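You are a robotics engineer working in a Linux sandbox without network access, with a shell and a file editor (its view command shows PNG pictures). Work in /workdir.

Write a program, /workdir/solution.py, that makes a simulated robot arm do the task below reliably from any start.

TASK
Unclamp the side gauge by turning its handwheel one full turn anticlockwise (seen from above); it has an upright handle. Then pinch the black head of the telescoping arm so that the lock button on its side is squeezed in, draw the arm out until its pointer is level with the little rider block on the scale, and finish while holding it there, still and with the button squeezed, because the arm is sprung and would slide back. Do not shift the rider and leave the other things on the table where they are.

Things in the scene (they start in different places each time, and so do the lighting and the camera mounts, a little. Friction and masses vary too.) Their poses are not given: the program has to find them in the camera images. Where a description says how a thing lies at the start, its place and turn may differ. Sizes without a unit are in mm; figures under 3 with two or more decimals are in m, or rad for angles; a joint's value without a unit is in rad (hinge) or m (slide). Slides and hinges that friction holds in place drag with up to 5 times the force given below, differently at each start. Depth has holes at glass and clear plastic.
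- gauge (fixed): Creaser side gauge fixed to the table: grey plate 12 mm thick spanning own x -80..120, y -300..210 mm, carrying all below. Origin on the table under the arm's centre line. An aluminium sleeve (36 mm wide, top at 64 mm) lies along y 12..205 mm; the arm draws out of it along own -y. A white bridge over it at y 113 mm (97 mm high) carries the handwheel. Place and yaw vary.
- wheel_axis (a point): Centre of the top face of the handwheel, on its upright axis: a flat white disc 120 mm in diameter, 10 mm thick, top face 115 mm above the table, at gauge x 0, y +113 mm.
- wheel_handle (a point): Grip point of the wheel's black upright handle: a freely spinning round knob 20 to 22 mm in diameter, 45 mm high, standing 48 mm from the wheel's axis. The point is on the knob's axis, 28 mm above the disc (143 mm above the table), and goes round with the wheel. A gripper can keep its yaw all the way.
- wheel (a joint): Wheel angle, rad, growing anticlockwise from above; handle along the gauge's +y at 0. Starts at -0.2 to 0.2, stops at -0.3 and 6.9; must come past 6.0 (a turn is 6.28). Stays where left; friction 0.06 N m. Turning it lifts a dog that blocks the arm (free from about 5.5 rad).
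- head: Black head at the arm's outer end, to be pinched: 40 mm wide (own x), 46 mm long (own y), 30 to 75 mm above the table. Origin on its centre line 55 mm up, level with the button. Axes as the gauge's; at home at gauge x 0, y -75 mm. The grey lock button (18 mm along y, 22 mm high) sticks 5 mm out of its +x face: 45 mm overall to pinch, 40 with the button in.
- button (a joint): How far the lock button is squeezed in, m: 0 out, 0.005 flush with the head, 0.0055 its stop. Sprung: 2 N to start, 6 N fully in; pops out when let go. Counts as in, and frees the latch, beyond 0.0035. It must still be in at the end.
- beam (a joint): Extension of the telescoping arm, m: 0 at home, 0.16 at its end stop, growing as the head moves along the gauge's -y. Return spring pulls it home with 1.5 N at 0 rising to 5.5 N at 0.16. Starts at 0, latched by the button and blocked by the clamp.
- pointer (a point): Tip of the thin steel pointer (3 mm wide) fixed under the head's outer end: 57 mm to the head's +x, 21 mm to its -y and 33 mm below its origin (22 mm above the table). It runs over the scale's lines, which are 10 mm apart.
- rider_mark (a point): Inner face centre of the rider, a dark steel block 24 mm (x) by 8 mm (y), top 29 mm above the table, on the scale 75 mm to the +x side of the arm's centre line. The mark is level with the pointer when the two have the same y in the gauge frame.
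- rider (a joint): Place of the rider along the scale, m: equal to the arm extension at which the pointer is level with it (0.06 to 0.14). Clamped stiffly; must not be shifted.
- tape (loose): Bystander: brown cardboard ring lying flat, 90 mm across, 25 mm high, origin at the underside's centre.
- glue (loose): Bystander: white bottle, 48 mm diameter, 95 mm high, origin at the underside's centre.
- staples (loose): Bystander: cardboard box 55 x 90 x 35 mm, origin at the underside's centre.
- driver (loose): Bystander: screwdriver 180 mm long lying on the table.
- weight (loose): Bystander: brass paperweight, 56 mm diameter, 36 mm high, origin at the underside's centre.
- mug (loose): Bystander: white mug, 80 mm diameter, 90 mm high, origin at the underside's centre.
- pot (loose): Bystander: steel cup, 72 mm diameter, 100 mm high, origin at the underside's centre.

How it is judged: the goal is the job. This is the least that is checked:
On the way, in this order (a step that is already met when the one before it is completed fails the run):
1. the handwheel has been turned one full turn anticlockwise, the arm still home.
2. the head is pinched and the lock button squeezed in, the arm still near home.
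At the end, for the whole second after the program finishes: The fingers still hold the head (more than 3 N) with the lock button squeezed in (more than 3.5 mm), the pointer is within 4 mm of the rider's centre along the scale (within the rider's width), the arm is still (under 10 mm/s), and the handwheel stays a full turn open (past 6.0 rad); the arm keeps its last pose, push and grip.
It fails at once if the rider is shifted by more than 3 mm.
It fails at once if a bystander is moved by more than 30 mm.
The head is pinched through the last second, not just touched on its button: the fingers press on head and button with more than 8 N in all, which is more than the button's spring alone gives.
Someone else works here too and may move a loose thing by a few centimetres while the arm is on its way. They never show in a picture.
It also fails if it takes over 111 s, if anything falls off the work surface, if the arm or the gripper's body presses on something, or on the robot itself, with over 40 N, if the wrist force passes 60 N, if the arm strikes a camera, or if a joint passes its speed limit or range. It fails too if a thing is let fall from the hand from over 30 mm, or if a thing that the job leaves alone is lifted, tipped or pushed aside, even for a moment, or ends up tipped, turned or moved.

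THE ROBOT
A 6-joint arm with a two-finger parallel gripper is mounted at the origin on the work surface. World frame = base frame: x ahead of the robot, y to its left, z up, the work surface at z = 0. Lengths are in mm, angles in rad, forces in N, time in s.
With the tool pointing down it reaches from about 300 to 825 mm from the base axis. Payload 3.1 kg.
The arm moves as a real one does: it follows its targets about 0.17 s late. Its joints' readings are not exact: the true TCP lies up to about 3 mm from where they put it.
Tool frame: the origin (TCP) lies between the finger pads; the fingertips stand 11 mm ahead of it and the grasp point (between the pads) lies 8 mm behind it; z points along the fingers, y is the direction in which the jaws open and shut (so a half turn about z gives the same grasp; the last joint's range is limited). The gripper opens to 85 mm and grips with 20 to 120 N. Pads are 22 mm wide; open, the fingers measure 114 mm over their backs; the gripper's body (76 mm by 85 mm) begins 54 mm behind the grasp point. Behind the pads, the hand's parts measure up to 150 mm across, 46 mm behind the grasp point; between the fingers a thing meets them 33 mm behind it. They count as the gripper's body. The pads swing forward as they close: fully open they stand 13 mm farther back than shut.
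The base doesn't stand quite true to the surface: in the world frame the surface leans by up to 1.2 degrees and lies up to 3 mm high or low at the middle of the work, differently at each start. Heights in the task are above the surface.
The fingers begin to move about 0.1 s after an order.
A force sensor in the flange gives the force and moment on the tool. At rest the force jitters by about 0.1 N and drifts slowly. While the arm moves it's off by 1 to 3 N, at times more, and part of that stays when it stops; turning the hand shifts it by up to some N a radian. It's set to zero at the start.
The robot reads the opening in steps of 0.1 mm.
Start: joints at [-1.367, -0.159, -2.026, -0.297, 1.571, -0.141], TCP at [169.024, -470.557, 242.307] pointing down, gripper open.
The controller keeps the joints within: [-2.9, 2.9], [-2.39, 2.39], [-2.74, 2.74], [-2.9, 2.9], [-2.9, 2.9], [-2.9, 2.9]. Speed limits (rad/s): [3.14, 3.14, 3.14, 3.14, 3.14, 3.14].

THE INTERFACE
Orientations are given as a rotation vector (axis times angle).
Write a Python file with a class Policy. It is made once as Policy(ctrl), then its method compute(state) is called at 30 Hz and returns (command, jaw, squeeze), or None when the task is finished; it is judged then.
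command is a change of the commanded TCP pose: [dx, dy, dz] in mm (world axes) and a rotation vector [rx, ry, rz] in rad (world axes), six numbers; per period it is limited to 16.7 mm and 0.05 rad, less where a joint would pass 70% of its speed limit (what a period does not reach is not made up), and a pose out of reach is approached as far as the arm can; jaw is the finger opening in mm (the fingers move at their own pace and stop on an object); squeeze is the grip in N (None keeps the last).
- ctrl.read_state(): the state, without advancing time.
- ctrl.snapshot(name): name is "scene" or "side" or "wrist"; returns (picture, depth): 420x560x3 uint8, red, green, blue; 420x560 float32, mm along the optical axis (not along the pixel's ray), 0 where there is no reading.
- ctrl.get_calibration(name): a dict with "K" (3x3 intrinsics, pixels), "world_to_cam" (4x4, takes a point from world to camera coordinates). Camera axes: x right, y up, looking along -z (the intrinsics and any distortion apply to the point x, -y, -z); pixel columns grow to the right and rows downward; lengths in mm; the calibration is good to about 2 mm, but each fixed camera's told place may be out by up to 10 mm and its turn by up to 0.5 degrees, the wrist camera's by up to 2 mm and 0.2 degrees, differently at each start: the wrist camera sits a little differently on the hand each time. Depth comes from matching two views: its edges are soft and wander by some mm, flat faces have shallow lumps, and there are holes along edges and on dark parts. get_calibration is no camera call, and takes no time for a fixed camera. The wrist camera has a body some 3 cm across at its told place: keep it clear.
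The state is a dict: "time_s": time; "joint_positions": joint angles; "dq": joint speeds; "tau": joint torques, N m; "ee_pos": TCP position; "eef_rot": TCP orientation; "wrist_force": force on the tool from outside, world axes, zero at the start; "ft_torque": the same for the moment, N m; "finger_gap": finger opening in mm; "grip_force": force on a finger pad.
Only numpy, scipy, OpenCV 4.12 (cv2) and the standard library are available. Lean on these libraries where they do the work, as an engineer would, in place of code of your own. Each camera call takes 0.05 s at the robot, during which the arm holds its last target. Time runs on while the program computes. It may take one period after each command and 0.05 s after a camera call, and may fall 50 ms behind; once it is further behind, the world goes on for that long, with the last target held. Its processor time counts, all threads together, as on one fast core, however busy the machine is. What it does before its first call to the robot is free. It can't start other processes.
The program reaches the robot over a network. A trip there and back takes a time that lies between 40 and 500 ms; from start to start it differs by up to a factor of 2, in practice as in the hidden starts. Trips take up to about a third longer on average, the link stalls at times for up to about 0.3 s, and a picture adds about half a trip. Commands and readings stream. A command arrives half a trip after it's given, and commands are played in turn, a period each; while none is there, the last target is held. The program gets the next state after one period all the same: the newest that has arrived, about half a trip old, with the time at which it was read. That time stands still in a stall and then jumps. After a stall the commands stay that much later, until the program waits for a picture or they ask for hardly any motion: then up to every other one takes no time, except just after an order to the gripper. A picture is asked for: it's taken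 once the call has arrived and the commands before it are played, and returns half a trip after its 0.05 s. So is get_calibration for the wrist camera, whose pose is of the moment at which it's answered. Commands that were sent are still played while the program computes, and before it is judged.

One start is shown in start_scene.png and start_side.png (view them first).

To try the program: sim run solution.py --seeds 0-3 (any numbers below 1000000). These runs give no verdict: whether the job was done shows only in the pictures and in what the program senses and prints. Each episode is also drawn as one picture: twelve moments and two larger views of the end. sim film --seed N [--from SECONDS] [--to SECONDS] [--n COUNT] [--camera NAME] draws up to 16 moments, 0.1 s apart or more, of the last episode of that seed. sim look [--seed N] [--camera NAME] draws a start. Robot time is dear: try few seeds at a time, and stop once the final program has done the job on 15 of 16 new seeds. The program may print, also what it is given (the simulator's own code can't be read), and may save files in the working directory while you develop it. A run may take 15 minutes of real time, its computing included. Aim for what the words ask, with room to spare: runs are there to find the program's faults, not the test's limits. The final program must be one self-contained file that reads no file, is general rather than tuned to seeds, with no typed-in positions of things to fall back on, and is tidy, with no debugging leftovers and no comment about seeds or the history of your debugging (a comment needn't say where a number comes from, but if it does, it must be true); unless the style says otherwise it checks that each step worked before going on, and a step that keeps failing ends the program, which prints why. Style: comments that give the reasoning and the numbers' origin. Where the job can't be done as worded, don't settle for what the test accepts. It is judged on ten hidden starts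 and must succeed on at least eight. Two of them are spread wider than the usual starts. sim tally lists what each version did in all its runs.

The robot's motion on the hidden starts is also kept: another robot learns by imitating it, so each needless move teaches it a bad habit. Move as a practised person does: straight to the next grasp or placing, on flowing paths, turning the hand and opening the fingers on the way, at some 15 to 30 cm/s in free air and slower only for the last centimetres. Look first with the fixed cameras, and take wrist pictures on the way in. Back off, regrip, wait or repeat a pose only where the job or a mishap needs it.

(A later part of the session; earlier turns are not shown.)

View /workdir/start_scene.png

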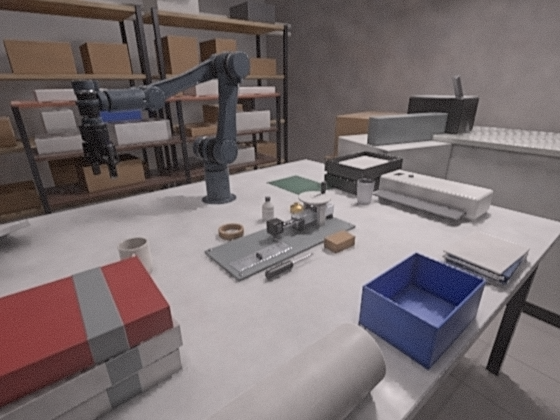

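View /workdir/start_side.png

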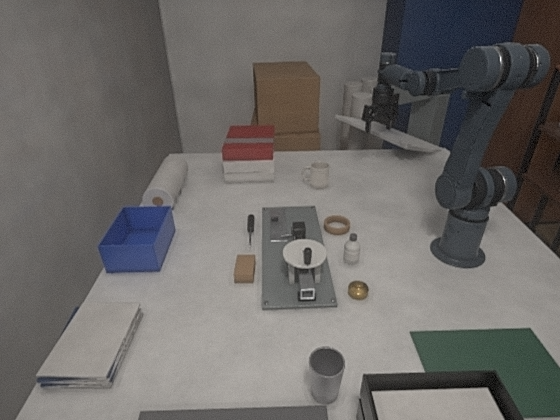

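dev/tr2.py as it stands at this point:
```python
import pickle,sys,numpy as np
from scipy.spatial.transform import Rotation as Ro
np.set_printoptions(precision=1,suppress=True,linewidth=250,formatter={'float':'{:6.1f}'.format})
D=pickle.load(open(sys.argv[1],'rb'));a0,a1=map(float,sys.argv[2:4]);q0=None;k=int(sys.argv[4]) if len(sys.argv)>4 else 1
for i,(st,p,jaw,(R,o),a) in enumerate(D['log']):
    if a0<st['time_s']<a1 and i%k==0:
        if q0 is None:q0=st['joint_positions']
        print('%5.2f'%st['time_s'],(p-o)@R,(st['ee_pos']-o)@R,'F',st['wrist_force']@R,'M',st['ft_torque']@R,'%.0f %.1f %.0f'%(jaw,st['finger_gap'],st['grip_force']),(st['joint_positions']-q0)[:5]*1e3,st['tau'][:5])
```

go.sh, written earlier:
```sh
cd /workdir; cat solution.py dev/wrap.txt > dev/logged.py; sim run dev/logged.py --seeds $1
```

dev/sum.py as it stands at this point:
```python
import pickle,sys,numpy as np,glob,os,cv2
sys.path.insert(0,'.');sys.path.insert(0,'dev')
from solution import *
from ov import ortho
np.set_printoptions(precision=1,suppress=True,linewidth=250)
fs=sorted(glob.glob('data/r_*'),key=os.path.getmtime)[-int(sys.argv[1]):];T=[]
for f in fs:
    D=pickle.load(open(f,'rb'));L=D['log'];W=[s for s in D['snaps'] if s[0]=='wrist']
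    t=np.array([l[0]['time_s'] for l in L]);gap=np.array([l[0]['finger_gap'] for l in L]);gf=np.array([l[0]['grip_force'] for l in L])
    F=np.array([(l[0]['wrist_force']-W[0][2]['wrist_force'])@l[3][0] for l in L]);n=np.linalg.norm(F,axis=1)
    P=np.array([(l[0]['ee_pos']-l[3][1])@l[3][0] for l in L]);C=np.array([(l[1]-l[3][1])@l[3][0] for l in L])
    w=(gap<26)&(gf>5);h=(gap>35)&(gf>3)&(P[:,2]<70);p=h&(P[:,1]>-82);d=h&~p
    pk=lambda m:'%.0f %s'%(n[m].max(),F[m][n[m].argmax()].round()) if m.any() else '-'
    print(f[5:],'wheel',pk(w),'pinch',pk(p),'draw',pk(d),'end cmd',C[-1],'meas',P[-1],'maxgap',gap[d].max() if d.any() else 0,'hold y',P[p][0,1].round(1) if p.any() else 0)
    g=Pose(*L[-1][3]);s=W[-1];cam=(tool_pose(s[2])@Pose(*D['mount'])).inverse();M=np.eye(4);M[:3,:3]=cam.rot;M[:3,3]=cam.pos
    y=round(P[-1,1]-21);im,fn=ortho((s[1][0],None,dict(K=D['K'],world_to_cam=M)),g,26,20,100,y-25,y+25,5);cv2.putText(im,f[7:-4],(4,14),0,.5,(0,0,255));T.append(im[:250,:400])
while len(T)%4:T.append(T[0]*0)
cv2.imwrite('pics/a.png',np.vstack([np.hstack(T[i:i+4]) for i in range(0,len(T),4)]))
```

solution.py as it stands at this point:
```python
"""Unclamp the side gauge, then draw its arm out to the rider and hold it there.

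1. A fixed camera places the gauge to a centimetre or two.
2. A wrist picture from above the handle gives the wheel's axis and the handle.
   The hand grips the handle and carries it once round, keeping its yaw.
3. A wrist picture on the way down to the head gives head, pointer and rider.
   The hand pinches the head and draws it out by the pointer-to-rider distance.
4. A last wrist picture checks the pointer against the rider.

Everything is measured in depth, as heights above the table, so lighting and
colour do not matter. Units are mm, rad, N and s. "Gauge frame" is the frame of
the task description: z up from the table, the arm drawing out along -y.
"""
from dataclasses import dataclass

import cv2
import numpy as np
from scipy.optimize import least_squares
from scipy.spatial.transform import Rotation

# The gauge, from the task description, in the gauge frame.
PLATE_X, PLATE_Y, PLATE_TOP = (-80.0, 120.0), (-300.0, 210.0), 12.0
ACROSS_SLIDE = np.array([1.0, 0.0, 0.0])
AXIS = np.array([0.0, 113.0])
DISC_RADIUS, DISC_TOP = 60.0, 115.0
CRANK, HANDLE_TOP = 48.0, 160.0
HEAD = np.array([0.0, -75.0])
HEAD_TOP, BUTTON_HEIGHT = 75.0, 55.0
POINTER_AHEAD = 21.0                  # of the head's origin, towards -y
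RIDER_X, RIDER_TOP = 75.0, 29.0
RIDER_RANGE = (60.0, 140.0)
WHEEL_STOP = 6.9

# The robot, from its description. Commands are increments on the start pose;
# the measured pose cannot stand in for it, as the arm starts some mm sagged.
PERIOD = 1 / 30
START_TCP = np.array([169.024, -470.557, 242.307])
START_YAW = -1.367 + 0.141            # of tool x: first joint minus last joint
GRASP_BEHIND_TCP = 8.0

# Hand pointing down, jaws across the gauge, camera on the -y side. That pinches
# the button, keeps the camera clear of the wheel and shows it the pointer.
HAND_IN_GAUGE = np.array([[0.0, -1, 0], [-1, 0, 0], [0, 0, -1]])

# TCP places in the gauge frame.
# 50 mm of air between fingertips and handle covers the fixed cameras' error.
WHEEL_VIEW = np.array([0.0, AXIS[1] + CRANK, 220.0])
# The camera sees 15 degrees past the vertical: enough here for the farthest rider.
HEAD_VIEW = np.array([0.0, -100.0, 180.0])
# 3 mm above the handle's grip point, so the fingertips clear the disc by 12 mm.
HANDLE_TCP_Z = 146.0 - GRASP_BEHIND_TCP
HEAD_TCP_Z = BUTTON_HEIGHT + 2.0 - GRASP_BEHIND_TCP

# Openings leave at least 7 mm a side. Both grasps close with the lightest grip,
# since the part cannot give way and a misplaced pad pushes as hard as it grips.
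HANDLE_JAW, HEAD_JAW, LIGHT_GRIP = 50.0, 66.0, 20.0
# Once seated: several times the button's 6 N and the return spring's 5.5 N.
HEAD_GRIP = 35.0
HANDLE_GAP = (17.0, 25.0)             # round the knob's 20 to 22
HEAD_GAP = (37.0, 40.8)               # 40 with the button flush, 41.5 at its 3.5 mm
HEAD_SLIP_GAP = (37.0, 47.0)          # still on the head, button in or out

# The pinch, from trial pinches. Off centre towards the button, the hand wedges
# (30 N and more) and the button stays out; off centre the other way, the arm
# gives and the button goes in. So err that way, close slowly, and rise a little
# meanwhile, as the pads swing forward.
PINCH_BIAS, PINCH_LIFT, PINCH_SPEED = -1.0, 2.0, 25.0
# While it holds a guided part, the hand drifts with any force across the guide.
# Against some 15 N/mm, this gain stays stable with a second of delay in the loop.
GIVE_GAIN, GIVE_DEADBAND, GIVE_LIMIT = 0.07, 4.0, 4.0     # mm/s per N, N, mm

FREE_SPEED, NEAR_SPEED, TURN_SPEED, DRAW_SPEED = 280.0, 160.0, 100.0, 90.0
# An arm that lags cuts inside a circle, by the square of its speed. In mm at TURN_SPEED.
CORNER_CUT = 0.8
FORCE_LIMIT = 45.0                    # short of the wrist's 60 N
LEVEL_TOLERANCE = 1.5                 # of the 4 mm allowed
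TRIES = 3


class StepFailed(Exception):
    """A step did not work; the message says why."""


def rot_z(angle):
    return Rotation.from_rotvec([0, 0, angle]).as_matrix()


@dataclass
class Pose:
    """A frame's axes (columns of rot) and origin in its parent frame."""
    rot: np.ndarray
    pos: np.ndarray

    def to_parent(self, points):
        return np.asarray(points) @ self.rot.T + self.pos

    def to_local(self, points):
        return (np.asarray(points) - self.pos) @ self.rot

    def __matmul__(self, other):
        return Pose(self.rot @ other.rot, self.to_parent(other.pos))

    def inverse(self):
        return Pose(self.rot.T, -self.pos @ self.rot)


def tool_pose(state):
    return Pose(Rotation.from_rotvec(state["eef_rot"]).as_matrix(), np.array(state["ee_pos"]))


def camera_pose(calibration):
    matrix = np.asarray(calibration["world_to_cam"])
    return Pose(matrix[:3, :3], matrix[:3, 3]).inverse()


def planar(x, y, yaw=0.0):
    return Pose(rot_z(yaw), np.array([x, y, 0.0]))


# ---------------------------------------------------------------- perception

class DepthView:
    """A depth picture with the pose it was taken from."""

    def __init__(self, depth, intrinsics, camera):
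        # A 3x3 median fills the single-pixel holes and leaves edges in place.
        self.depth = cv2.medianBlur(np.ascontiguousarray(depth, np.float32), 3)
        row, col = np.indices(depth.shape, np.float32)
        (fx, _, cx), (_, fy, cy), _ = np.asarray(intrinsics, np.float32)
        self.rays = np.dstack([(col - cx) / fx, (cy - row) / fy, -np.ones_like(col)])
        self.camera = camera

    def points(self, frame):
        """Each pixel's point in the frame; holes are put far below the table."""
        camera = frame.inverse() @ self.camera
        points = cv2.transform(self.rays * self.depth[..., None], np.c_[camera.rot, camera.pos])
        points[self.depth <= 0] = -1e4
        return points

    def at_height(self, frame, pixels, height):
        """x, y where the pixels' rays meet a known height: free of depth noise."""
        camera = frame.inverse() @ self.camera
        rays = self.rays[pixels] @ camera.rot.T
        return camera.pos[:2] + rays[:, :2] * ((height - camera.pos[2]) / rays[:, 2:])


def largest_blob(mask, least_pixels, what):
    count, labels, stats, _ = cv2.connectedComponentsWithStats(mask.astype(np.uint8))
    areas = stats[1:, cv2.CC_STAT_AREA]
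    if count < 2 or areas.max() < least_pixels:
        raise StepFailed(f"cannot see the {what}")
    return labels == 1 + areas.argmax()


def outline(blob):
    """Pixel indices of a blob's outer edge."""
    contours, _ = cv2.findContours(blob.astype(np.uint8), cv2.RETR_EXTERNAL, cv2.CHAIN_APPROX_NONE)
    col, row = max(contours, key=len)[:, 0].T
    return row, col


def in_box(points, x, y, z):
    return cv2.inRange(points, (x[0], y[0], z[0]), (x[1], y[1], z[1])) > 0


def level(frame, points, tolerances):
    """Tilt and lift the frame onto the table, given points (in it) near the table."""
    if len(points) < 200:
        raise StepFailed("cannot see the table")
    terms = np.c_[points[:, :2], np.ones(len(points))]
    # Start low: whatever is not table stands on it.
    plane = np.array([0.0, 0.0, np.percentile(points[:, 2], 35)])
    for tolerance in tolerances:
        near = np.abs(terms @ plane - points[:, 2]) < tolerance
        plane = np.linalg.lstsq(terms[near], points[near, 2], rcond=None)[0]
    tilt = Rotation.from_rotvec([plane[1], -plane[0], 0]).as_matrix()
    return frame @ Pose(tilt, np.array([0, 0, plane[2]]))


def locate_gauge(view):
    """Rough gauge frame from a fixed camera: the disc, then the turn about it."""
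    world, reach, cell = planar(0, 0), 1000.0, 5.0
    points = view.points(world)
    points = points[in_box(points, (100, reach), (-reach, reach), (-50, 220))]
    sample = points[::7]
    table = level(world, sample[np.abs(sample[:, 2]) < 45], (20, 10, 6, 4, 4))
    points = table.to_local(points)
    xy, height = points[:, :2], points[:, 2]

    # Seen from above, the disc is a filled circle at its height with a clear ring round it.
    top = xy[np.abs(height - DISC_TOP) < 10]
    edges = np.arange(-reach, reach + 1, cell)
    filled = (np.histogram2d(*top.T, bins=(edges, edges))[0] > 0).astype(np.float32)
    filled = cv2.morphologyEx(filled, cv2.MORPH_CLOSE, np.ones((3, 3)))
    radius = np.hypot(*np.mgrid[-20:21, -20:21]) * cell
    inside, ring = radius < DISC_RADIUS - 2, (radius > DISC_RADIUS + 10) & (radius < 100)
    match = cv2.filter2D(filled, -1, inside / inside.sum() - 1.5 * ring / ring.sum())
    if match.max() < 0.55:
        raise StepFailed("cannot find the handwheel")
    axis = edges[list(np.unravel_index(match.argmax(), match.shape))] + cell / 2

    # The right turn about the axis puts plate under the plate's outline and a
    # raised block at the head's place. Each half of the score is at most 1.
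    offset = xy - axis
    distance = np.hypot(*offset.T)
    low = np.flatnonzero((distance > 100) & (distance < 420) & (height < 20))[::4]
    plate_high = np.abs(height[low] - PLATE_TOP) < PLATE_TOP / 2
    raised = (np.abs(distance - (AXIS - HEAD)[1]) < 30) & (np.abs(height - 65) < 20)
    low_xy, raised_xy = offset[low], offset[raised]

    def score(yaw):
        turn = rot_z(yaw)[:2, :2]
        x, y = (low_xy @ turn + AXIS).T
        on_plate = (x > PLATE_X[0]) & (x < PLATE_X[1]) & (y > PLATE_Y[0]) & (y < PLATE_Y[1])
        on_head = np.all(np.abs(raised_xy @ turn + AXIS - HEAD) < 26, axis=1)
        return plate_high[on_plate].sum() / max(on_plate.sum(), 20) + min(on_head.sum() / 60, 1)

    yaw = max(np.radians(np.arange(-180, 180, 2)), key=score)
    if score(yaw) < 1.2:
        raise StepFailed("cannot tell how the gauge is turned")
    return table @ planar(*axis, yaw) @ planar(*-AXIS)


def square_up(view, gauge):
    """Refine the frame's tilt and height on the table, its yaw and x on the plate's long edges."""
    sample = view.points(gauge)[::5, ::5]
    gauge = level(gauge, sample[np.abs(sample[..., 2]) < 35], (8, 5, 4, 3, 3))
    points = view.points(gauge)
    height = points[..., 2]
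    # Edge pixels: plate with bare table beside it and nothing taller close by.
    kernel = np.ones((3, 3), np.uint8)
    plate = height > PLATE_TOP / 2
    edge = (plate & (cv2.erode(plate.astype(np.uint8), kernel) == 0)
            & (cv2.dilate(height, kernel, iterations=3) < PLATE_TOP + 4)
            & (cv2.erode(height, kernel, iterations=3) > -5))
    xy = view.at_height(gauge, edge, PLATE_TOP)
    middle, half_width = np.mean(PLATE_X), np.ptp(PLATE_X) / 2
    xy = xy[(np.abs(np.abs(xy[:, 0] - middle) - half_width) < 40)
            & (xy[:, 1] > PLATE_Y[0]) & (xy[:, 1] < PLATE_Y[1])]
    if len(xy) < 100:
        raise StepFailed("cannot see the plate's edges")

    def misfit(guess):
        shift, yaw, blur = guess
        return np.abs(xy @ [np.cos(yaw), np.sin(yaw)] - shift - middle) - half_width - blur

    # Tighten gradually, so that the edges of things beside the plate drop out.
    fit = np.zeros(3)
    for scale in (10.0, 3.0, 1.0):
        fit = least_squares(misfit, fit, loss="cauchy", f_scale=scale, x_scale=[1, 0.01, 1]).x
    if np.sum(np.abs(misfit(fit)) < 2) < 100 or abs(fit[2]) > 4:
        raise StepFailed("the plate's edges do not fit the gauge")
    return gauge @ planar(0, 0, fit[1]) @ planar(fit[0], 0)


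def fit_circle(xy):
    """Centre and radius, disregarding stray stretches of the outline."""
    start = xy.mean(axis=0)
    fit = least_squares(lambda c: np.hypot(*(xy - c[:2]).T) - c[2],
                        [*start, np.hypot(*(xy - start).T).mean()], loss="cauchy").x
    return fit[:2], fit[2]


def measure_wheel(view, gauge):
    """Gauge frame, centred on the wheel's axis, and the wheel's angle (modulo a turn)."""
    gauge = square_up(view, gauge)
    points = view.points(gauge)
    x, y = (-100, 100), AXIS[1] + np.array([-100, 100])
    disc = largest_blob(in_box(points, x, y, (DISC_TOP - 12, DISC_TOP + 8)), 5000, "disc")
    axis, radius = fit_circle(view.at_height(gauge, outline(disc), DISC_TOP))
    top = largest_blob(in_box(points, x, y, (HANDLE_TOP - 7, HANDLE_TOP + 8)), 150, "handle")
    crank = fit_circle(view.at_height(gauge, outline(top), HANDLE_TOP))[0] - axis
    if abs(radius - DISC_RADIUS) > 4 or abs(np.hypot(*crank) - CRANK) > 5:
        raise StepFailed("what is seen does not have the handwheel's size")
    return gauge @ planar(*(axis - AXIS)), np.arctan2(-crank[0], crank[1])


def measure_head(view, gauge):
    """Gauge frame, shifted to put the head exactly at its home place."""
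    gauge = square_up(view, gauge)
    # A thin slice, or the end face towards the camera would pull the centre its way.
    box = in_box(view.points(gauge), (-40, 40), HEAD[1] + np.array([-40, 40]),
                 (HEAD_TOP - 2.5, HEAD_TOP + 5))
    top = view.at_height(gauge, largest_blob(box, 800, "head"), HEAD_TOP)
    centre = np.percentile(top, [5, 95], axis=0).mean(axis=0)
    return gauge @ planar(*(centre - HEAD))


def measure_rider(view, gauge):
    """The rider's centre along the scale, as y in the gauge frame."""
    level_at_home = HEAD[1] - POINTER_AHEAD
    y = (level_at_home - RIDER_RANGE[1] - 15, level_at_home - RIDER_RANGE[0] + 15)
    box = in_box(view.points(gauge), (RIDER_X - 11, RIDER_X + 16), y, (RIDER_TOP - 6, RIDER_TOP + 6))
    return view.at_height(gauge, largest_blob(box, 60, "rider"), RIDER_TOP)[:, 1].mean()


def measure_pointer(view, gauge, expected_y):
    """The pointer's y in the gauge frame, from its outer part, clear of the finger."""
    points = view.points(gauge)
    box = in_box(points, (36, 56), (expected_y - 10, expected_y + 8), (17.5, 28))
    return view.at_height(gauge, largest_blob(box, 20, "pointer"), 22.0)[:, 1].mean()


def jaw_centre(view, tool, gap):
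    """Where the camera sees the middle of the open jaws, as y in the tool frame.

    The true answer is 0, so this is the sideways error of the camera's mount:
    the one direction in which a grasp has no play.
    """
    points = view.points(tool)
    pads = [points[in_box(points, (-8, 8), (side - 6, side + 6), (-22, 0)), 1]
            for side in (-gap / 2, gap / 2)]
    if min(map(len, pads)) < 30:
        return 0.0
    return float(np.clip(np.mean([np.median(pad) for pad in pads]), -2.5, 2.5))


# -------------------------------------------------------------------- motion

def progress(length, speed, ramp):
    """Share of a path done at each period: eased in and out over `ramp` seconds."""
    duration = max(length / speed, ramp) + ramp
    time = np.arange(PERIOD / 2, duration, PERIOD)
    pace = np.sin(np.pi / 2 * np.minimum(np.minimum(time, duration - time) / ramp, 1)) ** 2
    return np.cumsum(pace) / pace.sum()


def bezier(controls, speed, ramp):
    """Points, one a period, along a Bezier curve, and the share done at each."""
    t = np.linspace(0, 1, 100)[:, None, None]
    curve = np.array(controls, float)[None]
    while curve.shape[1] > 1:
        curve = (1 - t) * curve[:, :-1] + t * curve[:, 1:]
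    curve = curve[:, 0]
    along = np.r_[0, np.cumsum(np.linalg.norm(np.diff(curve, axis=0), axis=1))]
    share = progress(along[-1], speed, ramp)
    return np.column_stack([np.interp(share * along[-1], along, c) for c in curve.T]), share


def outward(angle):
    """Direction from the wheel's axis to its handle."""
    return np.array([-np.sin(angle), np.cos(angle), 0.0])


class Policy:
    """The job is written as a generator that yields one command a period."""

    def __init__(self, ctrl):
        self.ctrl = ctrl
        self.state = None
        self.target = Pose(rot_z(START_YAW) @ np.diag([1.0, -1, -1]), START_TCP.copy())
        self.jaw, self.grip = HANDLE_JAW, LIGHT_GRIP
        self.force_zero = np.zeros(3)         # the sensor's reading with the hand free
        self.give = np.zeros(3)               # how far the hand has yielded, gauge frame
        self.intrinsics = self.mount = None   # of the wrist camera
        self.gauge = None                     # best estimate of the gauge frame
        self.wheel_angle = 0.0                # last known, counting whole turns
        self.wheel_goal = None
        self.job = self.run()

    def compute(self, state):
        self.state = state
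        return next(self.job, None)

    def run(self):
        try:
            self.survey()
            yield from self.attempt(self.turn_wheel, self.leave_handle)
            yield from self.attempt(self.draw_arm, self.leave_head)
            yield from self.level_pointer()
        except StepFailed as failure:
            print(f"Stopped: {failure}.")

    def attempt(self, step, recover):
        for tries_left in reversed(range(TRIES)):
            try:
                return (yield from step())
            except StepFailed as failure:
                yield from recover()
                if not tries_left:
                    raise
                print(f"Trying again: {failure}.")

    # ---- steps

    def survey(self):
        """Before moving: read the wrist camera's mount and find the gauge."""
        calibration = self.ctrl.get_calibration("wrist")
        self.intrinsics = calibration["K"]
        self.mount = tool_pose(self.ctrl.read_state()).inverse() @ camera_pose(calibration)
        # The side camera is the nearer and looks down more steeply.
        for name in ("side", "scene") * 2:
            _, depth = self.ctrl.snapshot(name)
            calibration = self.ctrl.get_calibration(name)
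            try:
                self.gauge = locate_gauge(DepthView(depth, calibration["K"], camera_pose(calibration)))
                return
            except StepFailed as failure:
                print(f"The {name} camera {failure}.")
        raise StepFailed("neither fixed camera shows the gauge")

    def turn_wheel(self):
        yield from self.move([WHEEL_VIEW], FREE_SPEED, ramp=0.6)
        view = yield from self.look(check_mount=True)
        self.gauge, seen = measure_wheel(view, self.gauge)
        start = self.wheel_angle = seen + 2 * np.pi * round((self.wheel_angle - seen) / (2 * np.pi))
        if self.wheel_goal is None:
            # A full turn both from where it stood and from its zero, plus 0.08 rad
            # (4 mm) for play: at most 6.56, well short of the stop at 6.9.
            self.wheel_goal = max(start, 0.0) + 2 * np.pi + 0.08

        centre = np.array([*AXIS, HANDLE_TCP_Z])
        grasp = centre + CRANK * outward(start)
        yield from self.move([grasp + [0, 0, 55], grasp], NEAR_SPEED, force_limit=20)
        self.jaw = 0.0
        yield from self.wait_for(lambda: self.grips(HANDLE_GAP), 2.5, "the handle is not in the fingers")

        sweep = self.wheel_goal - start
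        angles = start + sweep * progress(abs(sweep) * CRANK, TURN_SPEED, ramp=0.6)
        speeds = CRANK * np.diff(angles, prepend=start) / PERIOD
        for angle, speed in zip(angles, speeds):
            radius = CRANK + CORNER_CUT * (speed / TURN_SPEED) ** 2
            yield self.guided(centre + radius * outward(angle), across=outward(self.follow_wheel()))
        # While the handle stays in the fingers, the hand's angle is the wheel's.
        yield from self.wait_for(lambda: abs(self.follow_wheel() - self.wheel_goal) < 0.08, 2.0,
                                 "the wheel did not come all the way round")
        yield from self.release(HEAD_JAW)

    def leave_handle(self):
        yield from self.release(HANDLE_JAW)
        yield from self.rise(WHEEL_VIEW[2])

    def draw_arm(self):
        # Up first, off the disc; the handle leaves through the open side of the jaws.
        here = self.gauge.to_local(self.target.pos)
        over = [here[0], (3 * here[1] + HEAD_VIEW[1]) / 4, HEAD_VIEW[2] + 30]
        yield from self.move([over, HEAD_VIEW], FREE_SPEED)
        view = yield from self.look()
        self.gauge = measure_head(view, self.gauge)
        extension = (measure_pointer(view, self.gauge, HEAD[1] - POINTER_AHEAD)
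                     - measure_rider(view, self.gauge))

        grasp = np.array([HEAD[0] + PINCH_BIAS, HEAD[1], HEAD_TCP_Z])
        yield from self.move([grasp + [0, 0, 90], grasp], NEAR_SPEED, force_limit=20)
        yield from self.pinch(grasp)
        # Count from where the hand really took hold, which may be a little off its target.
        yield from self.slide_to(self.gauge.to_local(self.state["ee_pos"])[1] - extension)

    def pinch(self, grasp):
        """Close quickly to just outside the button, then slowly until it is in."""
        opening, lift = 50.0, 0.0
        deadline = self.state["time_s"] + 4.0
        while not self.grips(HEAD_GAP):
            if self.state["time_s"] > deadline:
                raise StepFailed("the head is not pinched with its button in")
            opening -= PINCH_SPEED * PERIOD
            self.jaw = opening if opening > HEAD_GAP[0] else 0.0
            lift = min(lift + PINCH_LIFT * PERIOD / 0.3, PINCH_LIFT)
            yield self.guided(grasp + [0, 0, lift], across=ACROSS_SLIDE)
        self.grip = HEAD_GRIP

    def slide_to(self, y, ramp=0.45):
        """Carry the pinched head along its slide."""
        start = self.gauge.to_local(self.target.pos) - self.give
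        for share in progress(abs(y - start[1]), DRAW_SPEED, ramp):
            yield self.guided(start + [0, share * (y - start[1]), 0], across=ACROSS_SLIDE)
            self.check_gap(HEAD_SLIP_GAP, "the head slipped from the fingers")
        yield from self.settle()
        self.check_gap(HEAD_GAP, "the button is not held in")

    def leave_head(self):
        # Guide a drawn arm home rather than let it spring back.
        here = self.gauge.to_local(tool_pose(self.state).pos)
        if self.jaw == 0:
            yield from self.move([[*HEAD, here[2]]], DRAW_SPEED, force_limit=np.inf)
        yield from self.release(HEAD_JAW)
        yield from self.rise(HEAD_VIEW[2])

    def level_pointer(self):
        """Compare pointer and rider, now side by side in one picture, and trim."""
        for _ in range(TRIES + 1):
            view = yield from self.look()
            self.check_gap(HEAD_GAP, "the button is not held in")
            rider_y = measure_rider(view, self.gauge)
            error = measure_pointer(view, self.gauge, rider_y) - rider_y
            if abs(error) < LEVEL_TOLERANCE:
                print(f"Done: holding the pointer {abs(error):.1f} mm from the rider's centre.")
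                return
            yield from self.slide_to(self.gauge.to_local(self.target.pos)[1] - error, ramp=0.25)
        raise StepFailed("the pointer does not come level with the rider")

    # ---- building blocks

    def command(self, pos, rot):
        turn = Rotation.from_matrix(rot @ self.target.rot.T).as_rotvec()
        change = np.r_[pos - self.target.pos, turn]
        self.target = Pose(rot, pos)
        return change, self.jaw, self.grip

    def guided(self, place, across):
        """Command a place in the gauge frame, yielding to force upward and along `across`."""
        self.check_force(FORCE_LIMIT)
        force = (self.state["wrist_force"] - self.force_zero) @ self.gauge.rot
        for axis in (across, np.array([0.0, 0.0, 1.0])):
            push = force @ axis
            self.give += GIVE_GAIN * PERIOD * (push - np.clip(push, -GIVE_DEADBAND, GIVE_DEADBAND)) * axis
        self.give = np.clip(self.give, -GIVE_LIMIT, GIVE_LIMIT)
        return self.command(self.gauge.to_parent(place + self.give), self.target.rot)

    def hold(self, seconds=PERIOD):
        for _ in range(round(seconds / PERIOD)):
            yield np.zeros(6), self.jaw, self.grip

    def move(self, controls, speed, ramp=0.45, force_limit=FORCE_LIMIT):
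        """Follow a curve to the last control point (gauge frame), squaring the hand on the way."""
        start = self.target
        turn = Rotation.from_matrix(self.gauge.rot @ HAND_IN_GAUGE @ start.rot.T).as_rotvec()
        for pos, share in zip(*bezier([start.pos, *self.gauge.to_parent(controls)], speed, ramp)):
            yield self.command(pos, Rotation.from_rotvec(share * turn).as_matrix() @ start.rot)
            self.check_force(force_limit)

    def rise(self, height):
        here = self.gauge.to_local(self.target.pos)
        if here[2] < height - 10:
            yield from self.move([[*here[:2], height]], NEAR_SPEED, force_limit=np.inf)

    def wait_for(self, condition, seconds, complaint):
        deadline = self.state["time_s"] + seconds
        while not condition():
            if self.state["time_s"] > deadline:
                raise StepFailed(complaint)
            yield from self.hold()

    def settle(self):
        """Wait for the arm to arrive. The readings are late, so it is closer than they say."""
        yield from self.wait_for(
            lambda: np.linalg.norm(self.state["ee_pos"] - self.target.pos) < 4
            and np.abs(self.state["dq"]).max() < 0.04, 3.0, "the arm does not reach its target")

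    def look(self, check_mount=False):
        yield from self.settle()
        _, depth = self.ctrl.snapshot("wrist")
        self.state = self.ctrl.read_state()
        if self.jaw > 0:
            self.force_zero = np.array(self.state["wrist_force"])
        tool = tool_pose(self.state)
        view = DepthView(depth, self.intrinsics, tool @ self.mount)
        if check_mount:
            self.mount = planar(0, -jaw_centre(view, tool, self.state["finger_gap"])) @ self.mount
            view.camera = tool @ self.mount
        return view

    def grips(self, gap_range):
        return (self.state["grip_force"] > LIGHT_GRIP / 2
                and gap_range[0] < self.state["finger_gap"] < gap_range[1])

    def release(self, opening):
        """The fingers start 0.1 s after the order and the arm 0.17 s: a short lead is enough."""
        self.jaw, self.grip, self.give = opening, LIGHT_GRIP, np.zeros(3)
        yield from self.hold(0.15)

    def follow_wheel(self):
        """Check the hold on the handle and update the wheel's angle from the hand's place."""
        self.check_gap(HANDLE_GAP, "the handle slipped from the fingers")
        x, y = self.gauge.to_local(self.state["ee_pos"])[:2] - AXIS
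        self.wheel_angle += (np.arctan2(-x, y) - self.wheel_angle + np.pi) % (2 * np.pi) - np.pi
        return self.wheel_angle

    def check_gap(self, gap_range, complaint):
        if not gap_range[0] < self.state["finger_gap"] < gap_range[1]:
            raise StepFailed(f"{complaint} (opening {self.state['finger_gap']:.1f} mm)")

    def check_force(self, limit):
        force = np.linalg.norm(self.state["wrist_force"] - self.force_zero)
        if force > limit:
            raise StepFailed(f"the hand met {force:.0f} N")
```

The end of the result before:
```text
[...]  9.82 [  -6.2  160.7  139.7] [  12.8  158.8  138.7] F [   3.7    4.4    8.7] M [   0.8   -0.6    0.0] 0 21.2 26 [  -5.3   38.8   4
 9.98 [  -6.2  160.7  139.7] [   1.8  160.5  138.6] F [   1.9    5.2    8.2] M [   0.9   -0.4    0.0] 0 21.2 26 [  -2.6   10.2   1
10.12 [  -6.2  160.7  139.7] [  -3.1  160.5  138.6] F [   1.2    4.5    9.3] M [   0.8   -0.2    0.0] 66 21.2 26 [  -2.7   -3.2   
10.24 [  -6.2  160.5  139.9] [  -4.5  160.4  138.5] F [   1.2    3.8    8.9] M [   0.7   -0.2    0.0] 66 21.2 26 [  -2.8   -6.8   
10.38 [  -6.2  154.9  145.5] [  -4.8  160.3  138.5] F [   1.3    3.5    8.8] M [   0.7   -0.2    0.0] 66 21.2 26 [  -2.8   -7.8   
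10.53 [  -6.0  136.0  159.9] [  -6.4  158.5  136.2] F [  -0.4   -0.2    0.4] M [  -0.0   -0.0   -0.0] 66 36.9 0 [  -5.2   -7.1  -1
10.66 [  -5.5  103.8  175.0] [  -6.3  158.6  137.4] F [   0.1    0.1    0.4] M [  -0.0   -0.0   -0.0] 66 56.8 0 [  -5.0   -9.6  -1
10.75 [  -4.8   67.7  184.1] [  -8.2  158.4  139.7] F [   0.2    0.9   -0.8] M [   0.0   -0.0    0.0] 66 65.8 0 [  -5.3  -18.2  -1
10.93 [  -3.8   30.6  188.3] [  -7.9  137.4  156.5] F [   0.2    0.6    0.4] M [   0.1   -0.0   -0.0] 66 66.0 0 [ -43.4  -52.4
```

```bash
cd /workdir; python3 - <<'E'
s=open('solution.py').read()
def rep(a,b):
    global s
    assert s.count(a)==1,a
    s=s.replace(a,b)
rep("""# Openings leave at least 7 mm a side. Both grasps close with the lightest grip,
# since the part cannot give way and a misplaced pad pushes as hard as it grips.
""","""# Openings leave at least 7 mm a side. Both parts are moved with the lightest grip:
# they cannot leave their guides, so the fingers must give before forces build up.
""")
rep("""# Once seated: several times the button's 6 N and the return spring's 5.5 N.
HEAD_GRIP = 35.0""","""# For the final hold: five times the button's 6 N.
HOLD_GRIP = 30.0""")
rep("160.0, 100.0, 90.0","160.0, 100.0, 80.0")
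rep("FORCE_LIMIT = 45.0 ","""# Pulling on the spring, the robot stops short of its target: measured, in mm per N.
PULL_LAG = 0.85
FORCE_LIMIT = 48.0 """)
rep("WHEEL_STOP = 6.9\n","SPRING_PRELOAD, SPRING_RATE = 1.5, 4.0 / 160\n")
rep("""        yield from self.slide_to(self.gauge.to_local(self.state["ee_pos"])[1] - extension)
""","""        lead = PULL_LAG * (SPRING_PRELOAD + SPRING_RATE * extension)
        yield from self.slide_to(self.gauge.to_local(self.state["ee_pos"])[1] - extension - lead)
""")
rep("        self.grip = HEAD_GRIP\n","")
rep("""        yield from self.settle()
        self.check_gap(HEAD_GAP, "the button is not held in")
""","""        self.grip = HOLD_GRIP
        end = np.array([start[0], y, start[2]])
        yield from self.wait_for(lambda: self.at_rest(within=10) and self.grips(HEAD_GAP), 4.0,
                                 "the head does not come to rest with its button in",
                                 lambda: self.guided(end, across=ACROSS_SLIDE))
""")
rep("""    def wait_for(self, condition, seconds, complaint):
""","""    def wait_for(self, condition, seconds, complaint, meanwhile=None):
""")
rep("""                raise StepFailed(complaint)
            yield from self.hold()
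""","""                raise StepFailed(complaint)
            yield (meanwhile or self.stay)()
""")
rep("""    def hold(self, seconds=PERIOD):
        for _ in range(round(seconds / PERIOD)):
            yield np.zeros(6), self.jaw, self.grip
""","""    def stay(self):
        return np.zeros(6), self.jaw, self.grip

    def hold(self, seconds):
        for _ in range(round(seconds / PERIOD)):
            yield self.stay()
""")
a=s.index("    def settle(");b=s.index("    def grips")
s=s[:a]+'''    def at_rest(self, within):
        """The readings are late, so the arm is by now closer and slower than they say."""
        return (np.linalg.norm(self.state["ee_pos"] - self.target.pos) < within
                and np.abs(self.state["dq"]).max() < 0.04)

    def wrist_view(self):
        _, depth = self.ctrl.snapshot("wrist")
        self.state = self.ctrl.read_state()
        return DepthView(depth, self.intrinsics, tool_pose(self.state) @ self.mount)

    def look_on_arrival(self):
        """With the hand free and still: take a wrist picture and zero the force."""
        yield from self.wait_for(lambda: self.at_rest(within=6), 3.0, "the arm does not reach its target")
        view = self.wrist_view()
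        self.force_zero = np.array(self.state["wrist_force"])
        return view

'''+s[b:]
rep("""        view = yield from self.look(check_mount=True)
""","""        view = yield from self.look_on_arrival()
        tool = tool_pose(self.state)
        self.mount = planar(0, -jaw_centre(view, tool, self.state["finger_gap"])) @ self.mount
        view.camera = tool @ self.mount
""")
rep("""        view = yield from self.look()
        self.gauge = measure_head""","""        view = yield from self.look_on_arrival()
        self.gauge = measure_head""")
rep("            view = yield from self.look()\n","            view = self.wrist_view()\n")
rep("""            yield from self.slide_to(self.gauge.to_local(self.target.pos)[1] - error, ramp=0.25)
""","""            # Outward, the lead over the spring must stay; inward, the spring helps.
            base = self.target.pos if error > 0 else self.state["ee_pos"]
            yield from self.slide_to(self.gauge.to_local(base)[1] - error, ramp=0.2)
            # Too small a move for the readings to show it has begun: give it time.
            yield from self.hold(0.5)
""")
rep("(RIDER_TOP - 6, RIDER_TOP + 6)","(RIDER_TOP - 3.5, RIDER_TOP + 6)")
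rep("largest_blob(box, 60,","largest_blob(box, 30,")
open('solution.py','w').write(s)
s=open('dev/sum.py').read()
rep("y=round(P[-1,1]-21);im,fn=ortho((s[1][0],None,dict(K=D['K'],world_to_cam=M)),g,26,20,100,y-25,y+25,5);","""y=round(P[-1,1]-21);ww=(s[1][0],None,dict(K=D['K'],world_to_cam=M));im,fn=ortho(ww,g,29,20,100,y-25,y+25,5);im[:,200:]=ortho(ww,g,22,20,100,y-25,y+25,5)[0][:,200:]
    try:
        v=DepthView(s[1][1],D['K'],cam.inverse());r=measure_rider(v,g);pp=measure_pointer(v,g,r);print('      n wrist',len(W),'signed err %.1f'%(pp-r),'short %.1f'%(P[-1,1]-C[-1,1]),'Fy %.1f'%F[-1,1],'ext %.0f'%(-96-r))
        cv2.line(im,fn(100,r),fn(90,r),(0,0,255));cv2.line(im,fn(63,r),fn(58,r),(0,0,255));cv2.line(im,fn(36,pp),fn(28,pp),(0,255,0))
    except StepFailed as e:print(e)
    """)
open('dev/sum.py','w').write(s)
E
bash dev/go.sh 0-3; python3 dev/sum.py 4
```

View /workdir/pics/a.png

```text
seed 0: ran (18.73 s, 0.05 s of it while the program computed)
  peaks (forces smoothed over 0.04 s; joint_speed as a share of its limit): {'wrist_N': 40.05, 'joint_speed': 0.28}
  printed:
    Done: holding the pointer 0.6 mm from the rider's centre.
    /workdir/data/r_217814364.pkl gauge [577. -53.   2.] -16.9 wheel 6.29 gap 39.647999999999996 grip 35 F [26.8  5.2 -5.7] q6max 1.91 pics 4
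seed 1: ran (20.11 s, 0.05 s of it while the program computed)
  peaks (forces smoothed over 0.04 s; joint_speed as a share of its limit): {'wrist_N': 31.94, 'joint_speed': 0.26}
  printed:
    Done: holding the pointer 1.2 mm from the rider's centre.
    /workdir/data/r_217815426.pkl gauge [557.  62.  -2.] 15.2 wheel 6.33 gap 39.647999999999996 grip 31 F [-7.4  5.3 10.9] q6max 1.60 pics 5
seed 2: ran (19.5 s, 0.05 s of it while the program computed)
  peaks (forces smoothed over 0.04 s; joint_speed as a share of its limit): {'wrist_N': 19.82, 'joint_speed': 0.29}
  printed:
    Done: holding the pointer 1.4 mm from the rider's centre.
    /workdir/data/r_217815251.pkl gauge [548.  81.  -1.] -14.5 wheel 6.34 gap 39.647999999999996 grip 32 F [6.6 4.  7. ] q6max 2.10 pics 4
seed 3: ran (21.97 s, 0.05 s of it while the program computed)
  peaks (forces smoothed over 0.04 s; joint_speed as a share of its limit): {'wrist_N': 39.28, 'joint_speed': 0.27}
  printed:
    Done: holding the pointer 0.1 mm from the rider's centre.
    /workdir/data/r_217815881.pkl gauge [569.  38.  -2.] 2.5 wheel 6.34 gap 39.647999999999996 grip 32 F [-0.8  5.8  8.8] q6max 1.77 pics 5
seed 0 drawn, picture: /workdir/pics/film_19_0.png
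seed 1 drawn, picture: /workdir/pics/film_19_1.png
seed 2 drawn, picture: /workdir/pics/film_19_2.png
seed 3 drawn, picture: /workdir/pics/film_19_3.png
4 run
r_217814364.pkl wheel 27 [-16.  -3.  21.] pinch 20 [-10.   3.  17.] draw 41 [ 37.   5. -19.] end cmd [   0.2 -193.6   51.3] meas [   0.2 -187.3   51.6] maxgap 39.88399999999999 hold y -73.1
      n wrist 3 signed err 0.6 short 6.3 Fy 6.3 ext 117
r_217815251.pkl wheel 21 [-11.  -4.  18.] pinch 21 [21.  3. -2.] draw 13 [ 3.  3. 12.] end cmd [  -0.5 -205.2   51.7] meas [   1.7 -199.9   52. ] maxgap 39.766 hold y -72.6
      n wrist 3 signed err -1.4 short 5.3 Fy 5.4 ext 127
r_217815426.pkl wheel 32 [-21.   2.  23.] pinch 17 [-9.  4. 14.] draw 17 [-9.  5. 14.] end cmd [  -1.6 -205.6   52.7] meas [   0.6 -197.2   52.3] maxgap 39.766 hold y -75.1
      n wrist 4 signed err 1.2 short 8.4 Fy 5.0 ext 122
r_217815881.pkl wheel 27 [-16.  -1.  22.] pinch 27 [25.  3. -9.] draw 40 [ 35.   4. -19.] end cmd [   0.8 -213.3   51.1] meas [   0.7 -208.5   51.3] maxgap 39.766 hold y -72.9
      n wrist 4 signed err 0.1 short 4.8 Fy 6.2 ext 134
```

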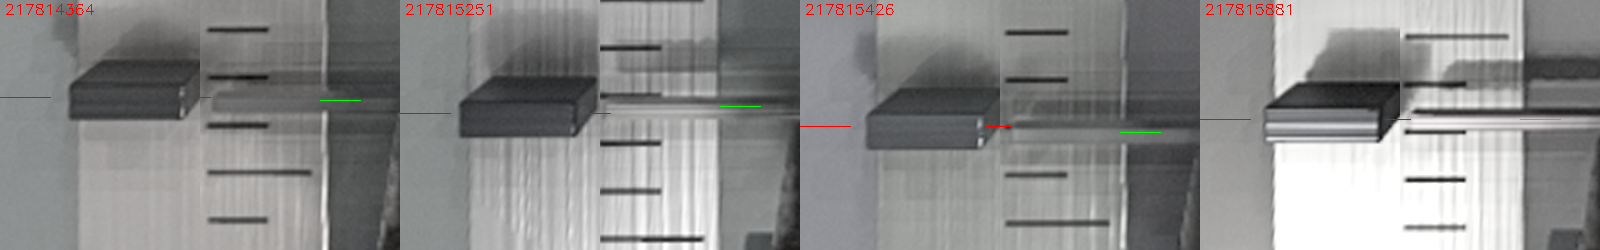

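```bash
cd /workdir; python3 dev/tr2.py data/r_217815881.pkl 15 22 4 | cut -c1-88,112-220; echo;  python3 dev/tr2.py data/r_217815426.pkl 16 22 3| cut -c1-88,112-220
```

```text
15.17 [  -1.0  -75.0   51.0] [   0.4  -73.0   53.6] F [   0.5    0.1    0.4] M [  -0.0   [   0.0    0.0    0.0    0.0    0.0] [   1.3  -16.8    7.9   -7.5    0.8]
15.30 [  -1.0  -75.0   51.0] [   0.0  -72.9   50.4] F [   0.1   -0.6    0.1] M [  -0.0   [   0.0    7.8   -2.3  -10.2   -0.0] [  -1.9  -15.7    7.3   -7.3    0.8]
15.41 [  -1.0  -75.0   51.0] [  -0.2  -72.9   49.8] F [   0.2   -0.6    0.1] M [  -0.0  [   0.0    8.9   -3.1  -12.1   -0.0] [  -4.5  -15.5    7.2   -7.3    0.9]
15.57 [  -1.0  -75.0   51.0] [   0.2  -73.0   50.3] F [   4.3   -1.5   -0.7] M [  -0.1  [  -1.1    8.4   -2.8  -12.6    2.9] [  -3.9  -22.1    6.8   -5.4    0.8]
15.69 [  -1.0  -75.0   51.0] [   0.5  -72.9   50.4] F [   4.9   -0.3    3.4] M [   0.0  [  -2.6    8.3   -2.7  -12.9    7.4] [  -3.9  -28.8    6.2   -2.3   -0.2]
15.82 [  -1.0  -75.0   51.0] [   0.3  -73.1   50.7] F [  -6.7   -0.1   14.4] M [   0.3   [  -2.0    7.2   -3.2  -12.3    4.9] [  -4.3  -28.8    5.6   -0.8   -0.7]
15.90 [  -1.0  -76.4   51.1] [   0.2  -72.9   50.7] F [  -5.3    0.5   11.0] M [   0.3   [  -2.0    7.0   -3.1  -11.8    5.5] [  -4.8  -29.8    5.6   -0.6   -0.8]
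16.09 [  -1.0  -82.0   51.2] [   0.2  -72.9   50.7] F [  -4.5    0.1   10.8] M [   0.3   [  -1.9    7.0   -3.1  -11.8    5.3] [  -4.8  -30.0    5.6   -0.5   -0.8]
16.21 [  -1.0  -91.7   51.3] [   0.2  -72.9   50.7] F [  -4.3   -0.1   10.8] M [   0.3   [  -1.9    7.1   -3.1  -11.8    5.3] [  -4.8  -29.9    5.6   -0.5   -0.8]
16.38 [  -1.0 -102.3   51.3] [   0.2  -72.9   50.7] F [  -4.3   -0.0   11.1] M [   0.3   [  -1.9    7.1   -3.1  -11.8    5.3] [  -4.8  -30.0    5.7   -0.5   -0.8]
16.51 [  -1.0 -113.0   51.4] [   0.2  -72.9   50.7] F [  -4.5    0.4   10.9] M [   0.3   [  -2.1    7.0   -3.1  -11.8    5.7] [  -4.9  -30.2    6.0   -0.3   -0.7]
16.63 [  -1.0 -123.7   51.4] [   0.2  -74.3   50.8] F [   1.4    1.9    7.9] M [   0.4   [  -4.6    7.1   -2.8  -11.5    6.3] [  -6.1  -28.4    8.0   -0.3   -0.7]
16.77 [  -0.9 -134.3   51.5] [   0.1  -79.0   50.9] F [  20.7    2.4   -4.6] M [   0.4   [ -13.3    7.8   -2.0  -12.0    7.6] [  -7.7  -23.5   13.2    0.7   -0.7]
16.90 [  -0.7 -145.0   51.3] [  -0.0  -86.9   51.1] F [  34.2    3.3  -19.7] M [   0.4   [ -27.5    9.1    1.2   -9.6    9.5] [  -9.1  -19.6   12.9    0.2   -1.0]
17.03 [  -0.4 -155.7   51.2] [  -0.0  -96.7   51.1] F [  34.1    3.1  -19.1] M [   0.4   [ -44.4   12.1    6.1   -7.1   10.1] [  -9.4  -20.0   13.3    0.1   -1.2]
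17.17 [  -0.1 -166.3   51.1] [   0.0 -107.0   51.1] F [  33.1    3.4  -19.5] M [   0.5   [ -61.8   15.6   12.0   -4.5   10.6] [  -9.8  -19.8   13.6    0.1   -1.2]
17.29 [   0.1 -177.0   50.9] [   0.1 -116.8   51.2] F [  31.3    3.0  -17.5] M [   0.5   [ -78.1   19.4   18.0   -1.8   10.9] [ -10.2  -19.4   14.0   -0.0   -1.2]
17.43 [   0.4 -187.7   50.8] [   0.2 -128.0   51.2] F [  27.1    3.4  -14.3] M [   0.6   [ -96.6   24.2   25.8    1.7   10.9] [ -10.3  -18.7   14.7   -0.1   -1.2]
17.56 [   0.6 -198.2   50.8] [   0.2 -138.1   51.2] F [  21.6    3.9   -9.4] M [   0.6   [-112.9   28.9   33.5    4.9   10.6] [ -10.0  -17.6   15.6   -0.3   -1.1]
17.68 [   0.7 -206.6   50.7] [   0.3 -147.6   51.2] F [  17.4    3.4   -5.1] M [   0.7   [-128.1   33.7   41.2    8.1   10.3] [  -9.6  -16.5   16.3   -0.4   -1.1]
17.81 [   0.8 -210.4   50.7] [   0.4 -158.5   51.2] F [  11.7    4.8   -0.9] M [   0.8   [-145.4   39.6   50.7   12.1   10.0] [  -9.1  -15.4   17.2   -0.6   -1.0]
17.97 [   0.8 -210.9   50.7] [   0.5 -171.5   51.2] F [   6.4    4.1    3.8] M [   0.9   [-165.8   47.1   62.9   17.1    9.5] [  -8.5  -14.2   18.0   -0.7   -0.9]
18.09 [   0.8 -210.9   50.8] [   0.5 -181.8   51.2] F [   2.2    5.3    7.0] M [   1.0   [-181.7   53.4   73.2   21.3    9.3] [  -8.0  -13.5   18.6   -0.9   -0.9]
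18.19 [   0.8 -210.9   50.8] [   0.6 -189.9   51.2] F [   1.4    3.8    8.0] M [   1.0   [-194.1   58.6   81.6   24.8    9.1] [  -7.5  -13.1   18.9   -0.9   -0.8]
18.34 [   0.8 -210.9   50.8] [   0.6 -200.0   51.2] F [  -0.6    5.3    9.7] M [   1.0   [-209.4   65.3   92.7   29.4    9.0] [  -6.9  -13.1   19.0   -1.0   -0.8]
19.15 [   0.8 -211.0   50.9] [   0.7 -206.4   51.3] F [  -2.4    5.2    9.9] M [   1.1   [-219.1   69.7  100.2   33.0    8.9] [  -7.1  -13.3   19.5   -1.0   -0.7]
19.28 [   0.8 -212.1   51.0] [   0.7 -206.4   51.3] F [  -2.4    5.2   10.1] M [   1.1   [-219.1   69.7  100.2   33.0    8.9] [  -7.1  -13.3   19.5   -1.1   -0.7]
19.40 [   0.8 -213.2   51.0] [   0.7 -206.4   51.3] F [  -2.4    5.1   10.0] M [   1.1   [-219.1   69.7  100.2   33.0    8.9] [  -7.1  -13.3   19.5   -1.0   -0.7]
19.55 [   0.8 -213.3   51.1] [   0.7 -206.4   51.3] F [  -2.3    5.2   10.1] M [   1.1   [-219.1   69.7  100.2   33.0    8.9] [  -7.2  -13.3   19.6   -1.0   -0.7]
19.63 [   0.8 -213.3   51.1] [   0.7 -206.4   51.3] F [  -2.4    5.3   10.3] M [   1.1   [-219.1   69.7  100.2   33.0    8.9] [  -8.1  -12.9   20.1   -0.9   -0.7]
19.82 [   0.8 -213.3   51.1] [   0.7 -207.5   51.3] F [  -1.4    5.2    9.0] M [   1.1   [-220.8   70.4  101.6   33.9    9.1] [  -7.3  -13.2   19.6   -1.1   -0.7]
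19.95 [   0.8 -213.3   51.1] [   0.7 -208.4   51.3] F [  -1.1    5.4    8.8] M [   1.1   [-222.1   70.9  102.7   34.5    9.1] [  -7.3  -13.4   19.6   -1.1   -0.7]

16.01 [  -1.2 -179.7   51.9] [   0.5 -135.0   51.9] F [  -8.0    3.4   13.1] M [   0.7   [   0.0    0.0    0.0    0.0    0.0] [  -4.0  -11.3   20.5   -0.9   -0.8]
16.08 [  -1.2 -187.6   52.0] [   0.5 -140.9   52.0] F [  -8.7    3.5   12.6] M [   0.8   [  -8.7    4.9    7.9    3.1   -0.3] [  -3.8  -11.3   20.6   -1.0   -0.8]
16.21 [  -1.3 -194.2   52.1] [   0.5 -151.0   52.0] F [  -9.3    4.6   13.0] M [   0.8   [ -23.1   13.5   21.8    8.4   -0.6] [  -3.8  -11.4   20.8   -1.0   -0.8]
16.30 [  -1.3 -198.4   52.1] [   0.5 -158.4   52.0] F [  -8.8    5.3   13.3] M [   0.8   [ -33.7   20.0   32.3   12.4   -0.8] [  -3.8  -11.6   20.9   -1.0   -0.8]
16.41 [  -1.3 -200.0   52.2] [   0.5 -167.1   52.1] F [  -9.2    4.9   13.5] M [   0.9   [ -46.0   27.9   45.2   17.4   -1.1] [  -3.8  -11.7   21.0   -1.0   -0.8]
16.51 [  -1.4 -200.2   52.2] [   0.6 -175.2   52.1] F [  -9.8    4.6   12.9] M [   0.9   [ -57.2   35.4   57.3   22.1   -1.3] [  -3.8  -12.0   21.0   -1.0   -0.8]
16.61 [  -1.4 -200.2   52.3] [   0.6 -182.5   52.2] F [  -8.1    4.8   12.6] M [   0.9   [ -67.4   42.3   68.7   26.4   -1.3] [  -3.8  -12.5   20.8   -1.0   -0.9]
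16.71 [  -1.4 -200.2   52.4] [   0.6 -188.0   52.2] F [  -7.5    5.0   12.1] M [   0.9   [ -75.0   47.6   77.4   29.8   -1.0] [  -3.7  -12.8   20.7   -1.0   -0.8]
16.80 [  -1.5 -200.2   52.4] [   0.6 -190.9   52.3] F [  -7.6    4.9   12.3] M [   0.8   [ -79.0   50.4   82.1   31.7   -1.0] [  -3.8  -12.8   20.7   -1.0   -0.8]
17.29 [  -1.5 -201.2   52.5] [   0.6 -192.4   52.3] F [  -7.2    5.0   11.5] M [   0.8   [ -81.1   51.8   84.7   33.4   -0.5] [  -4.3  -13.4   21.1   -1.0   -0.8]
17.40 [  -1.5 -203.8   52.5] [   0.6 -192.4   52.3] F [  -7.3    5.2   12.0] M [   0.8   [ -81.1   51.8   84.7   33.4   -0.5] [  -4.3  -13.4   21.0   -1.0   -0.8]
17.48 [  -1.5 -205.4   52.6] [   0.6 -192.4   52.3] F [  -7.4    5.5   11.9] M [   0.8   [ -81.1   51.8   84.7   33.4   -0.5] [  -4.3  -13.4   21.0   -1.0   -0.9]
17.61 [  -1.5 -205.6   52.6] [   0.6 -192.4   52.3] F [  -8.1    5.6   11.5] M [   0.8   [ -81.2   51.8   84.9   33.7   -0.5] [  -4.3  -11.9   21.5   -1.1   -0.8]
17.71 [  -1.6 -205.6   52.7] [   0.6 -193.4   52.3] F [  -8.5    5.9   11.6] M [   0.9   [ -82.4   52.9   86.8   34.7   -0.7] [  -4.2  -12.7   21.7   -1.1   -0.9]
17.80 [  -1.6 -205.6   52.7] [   0.6 -195.3   52.3] F [  -8.2    5.7   11.6] M [   0.8   [ -85.0   54.7   89.8   35.9   -0.6] [  -4.0  -13.2   21.4   -1.1   -0.9]
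17.88 [  -1.6 -205.6   52.7] [   0.6 -196.4   52.3] F [  -7.5    5.0   11.4] M [   0.8   [ -86.5   55.8   91.7   36.7   -0.6] [  -3.9  -13.3   21.3   -1.1   -0.9]
18.00 [  -1.6 -205.6   52.7] [   0.6 -197.1   52.3] F [  -7.4    5.5   11.4] M [   0.8   [ -87.5   56.5   92.9   37.3   -0.4] [  -4.1  -13.3   21.5   -1.1   -0.9]
18.10 [  -1.6 -205.6   52.7] [   0.6 -197.2   52.3] F [  -7.1    5.4   11.0] M [   0.8   [ -87.7   56.5   93.0   37.5   -0.2] [  -4.2  -13.5   21.5   -1.1   -0.9]
18.18 [  -1.6 -205.6   52.7] [   0.6 -197.2   52.3] F [  -7.4    5.2   10.9] M [   0.8   [ -87.7   56.5   93.1   37.6   -0.2] [  -4.3  -13.7   21.5   -1.1   -0.9]
18.27 [  -1.6 -205.6   52.7] [   0.6 -197.2   52.3] F [  -7.2    5.4   10.8] M [   0.8   [ -87.7   56.5   93.1   37.6   -0.1] [  -4.2  -13.7   21.5   -1.1   -0.9]
```

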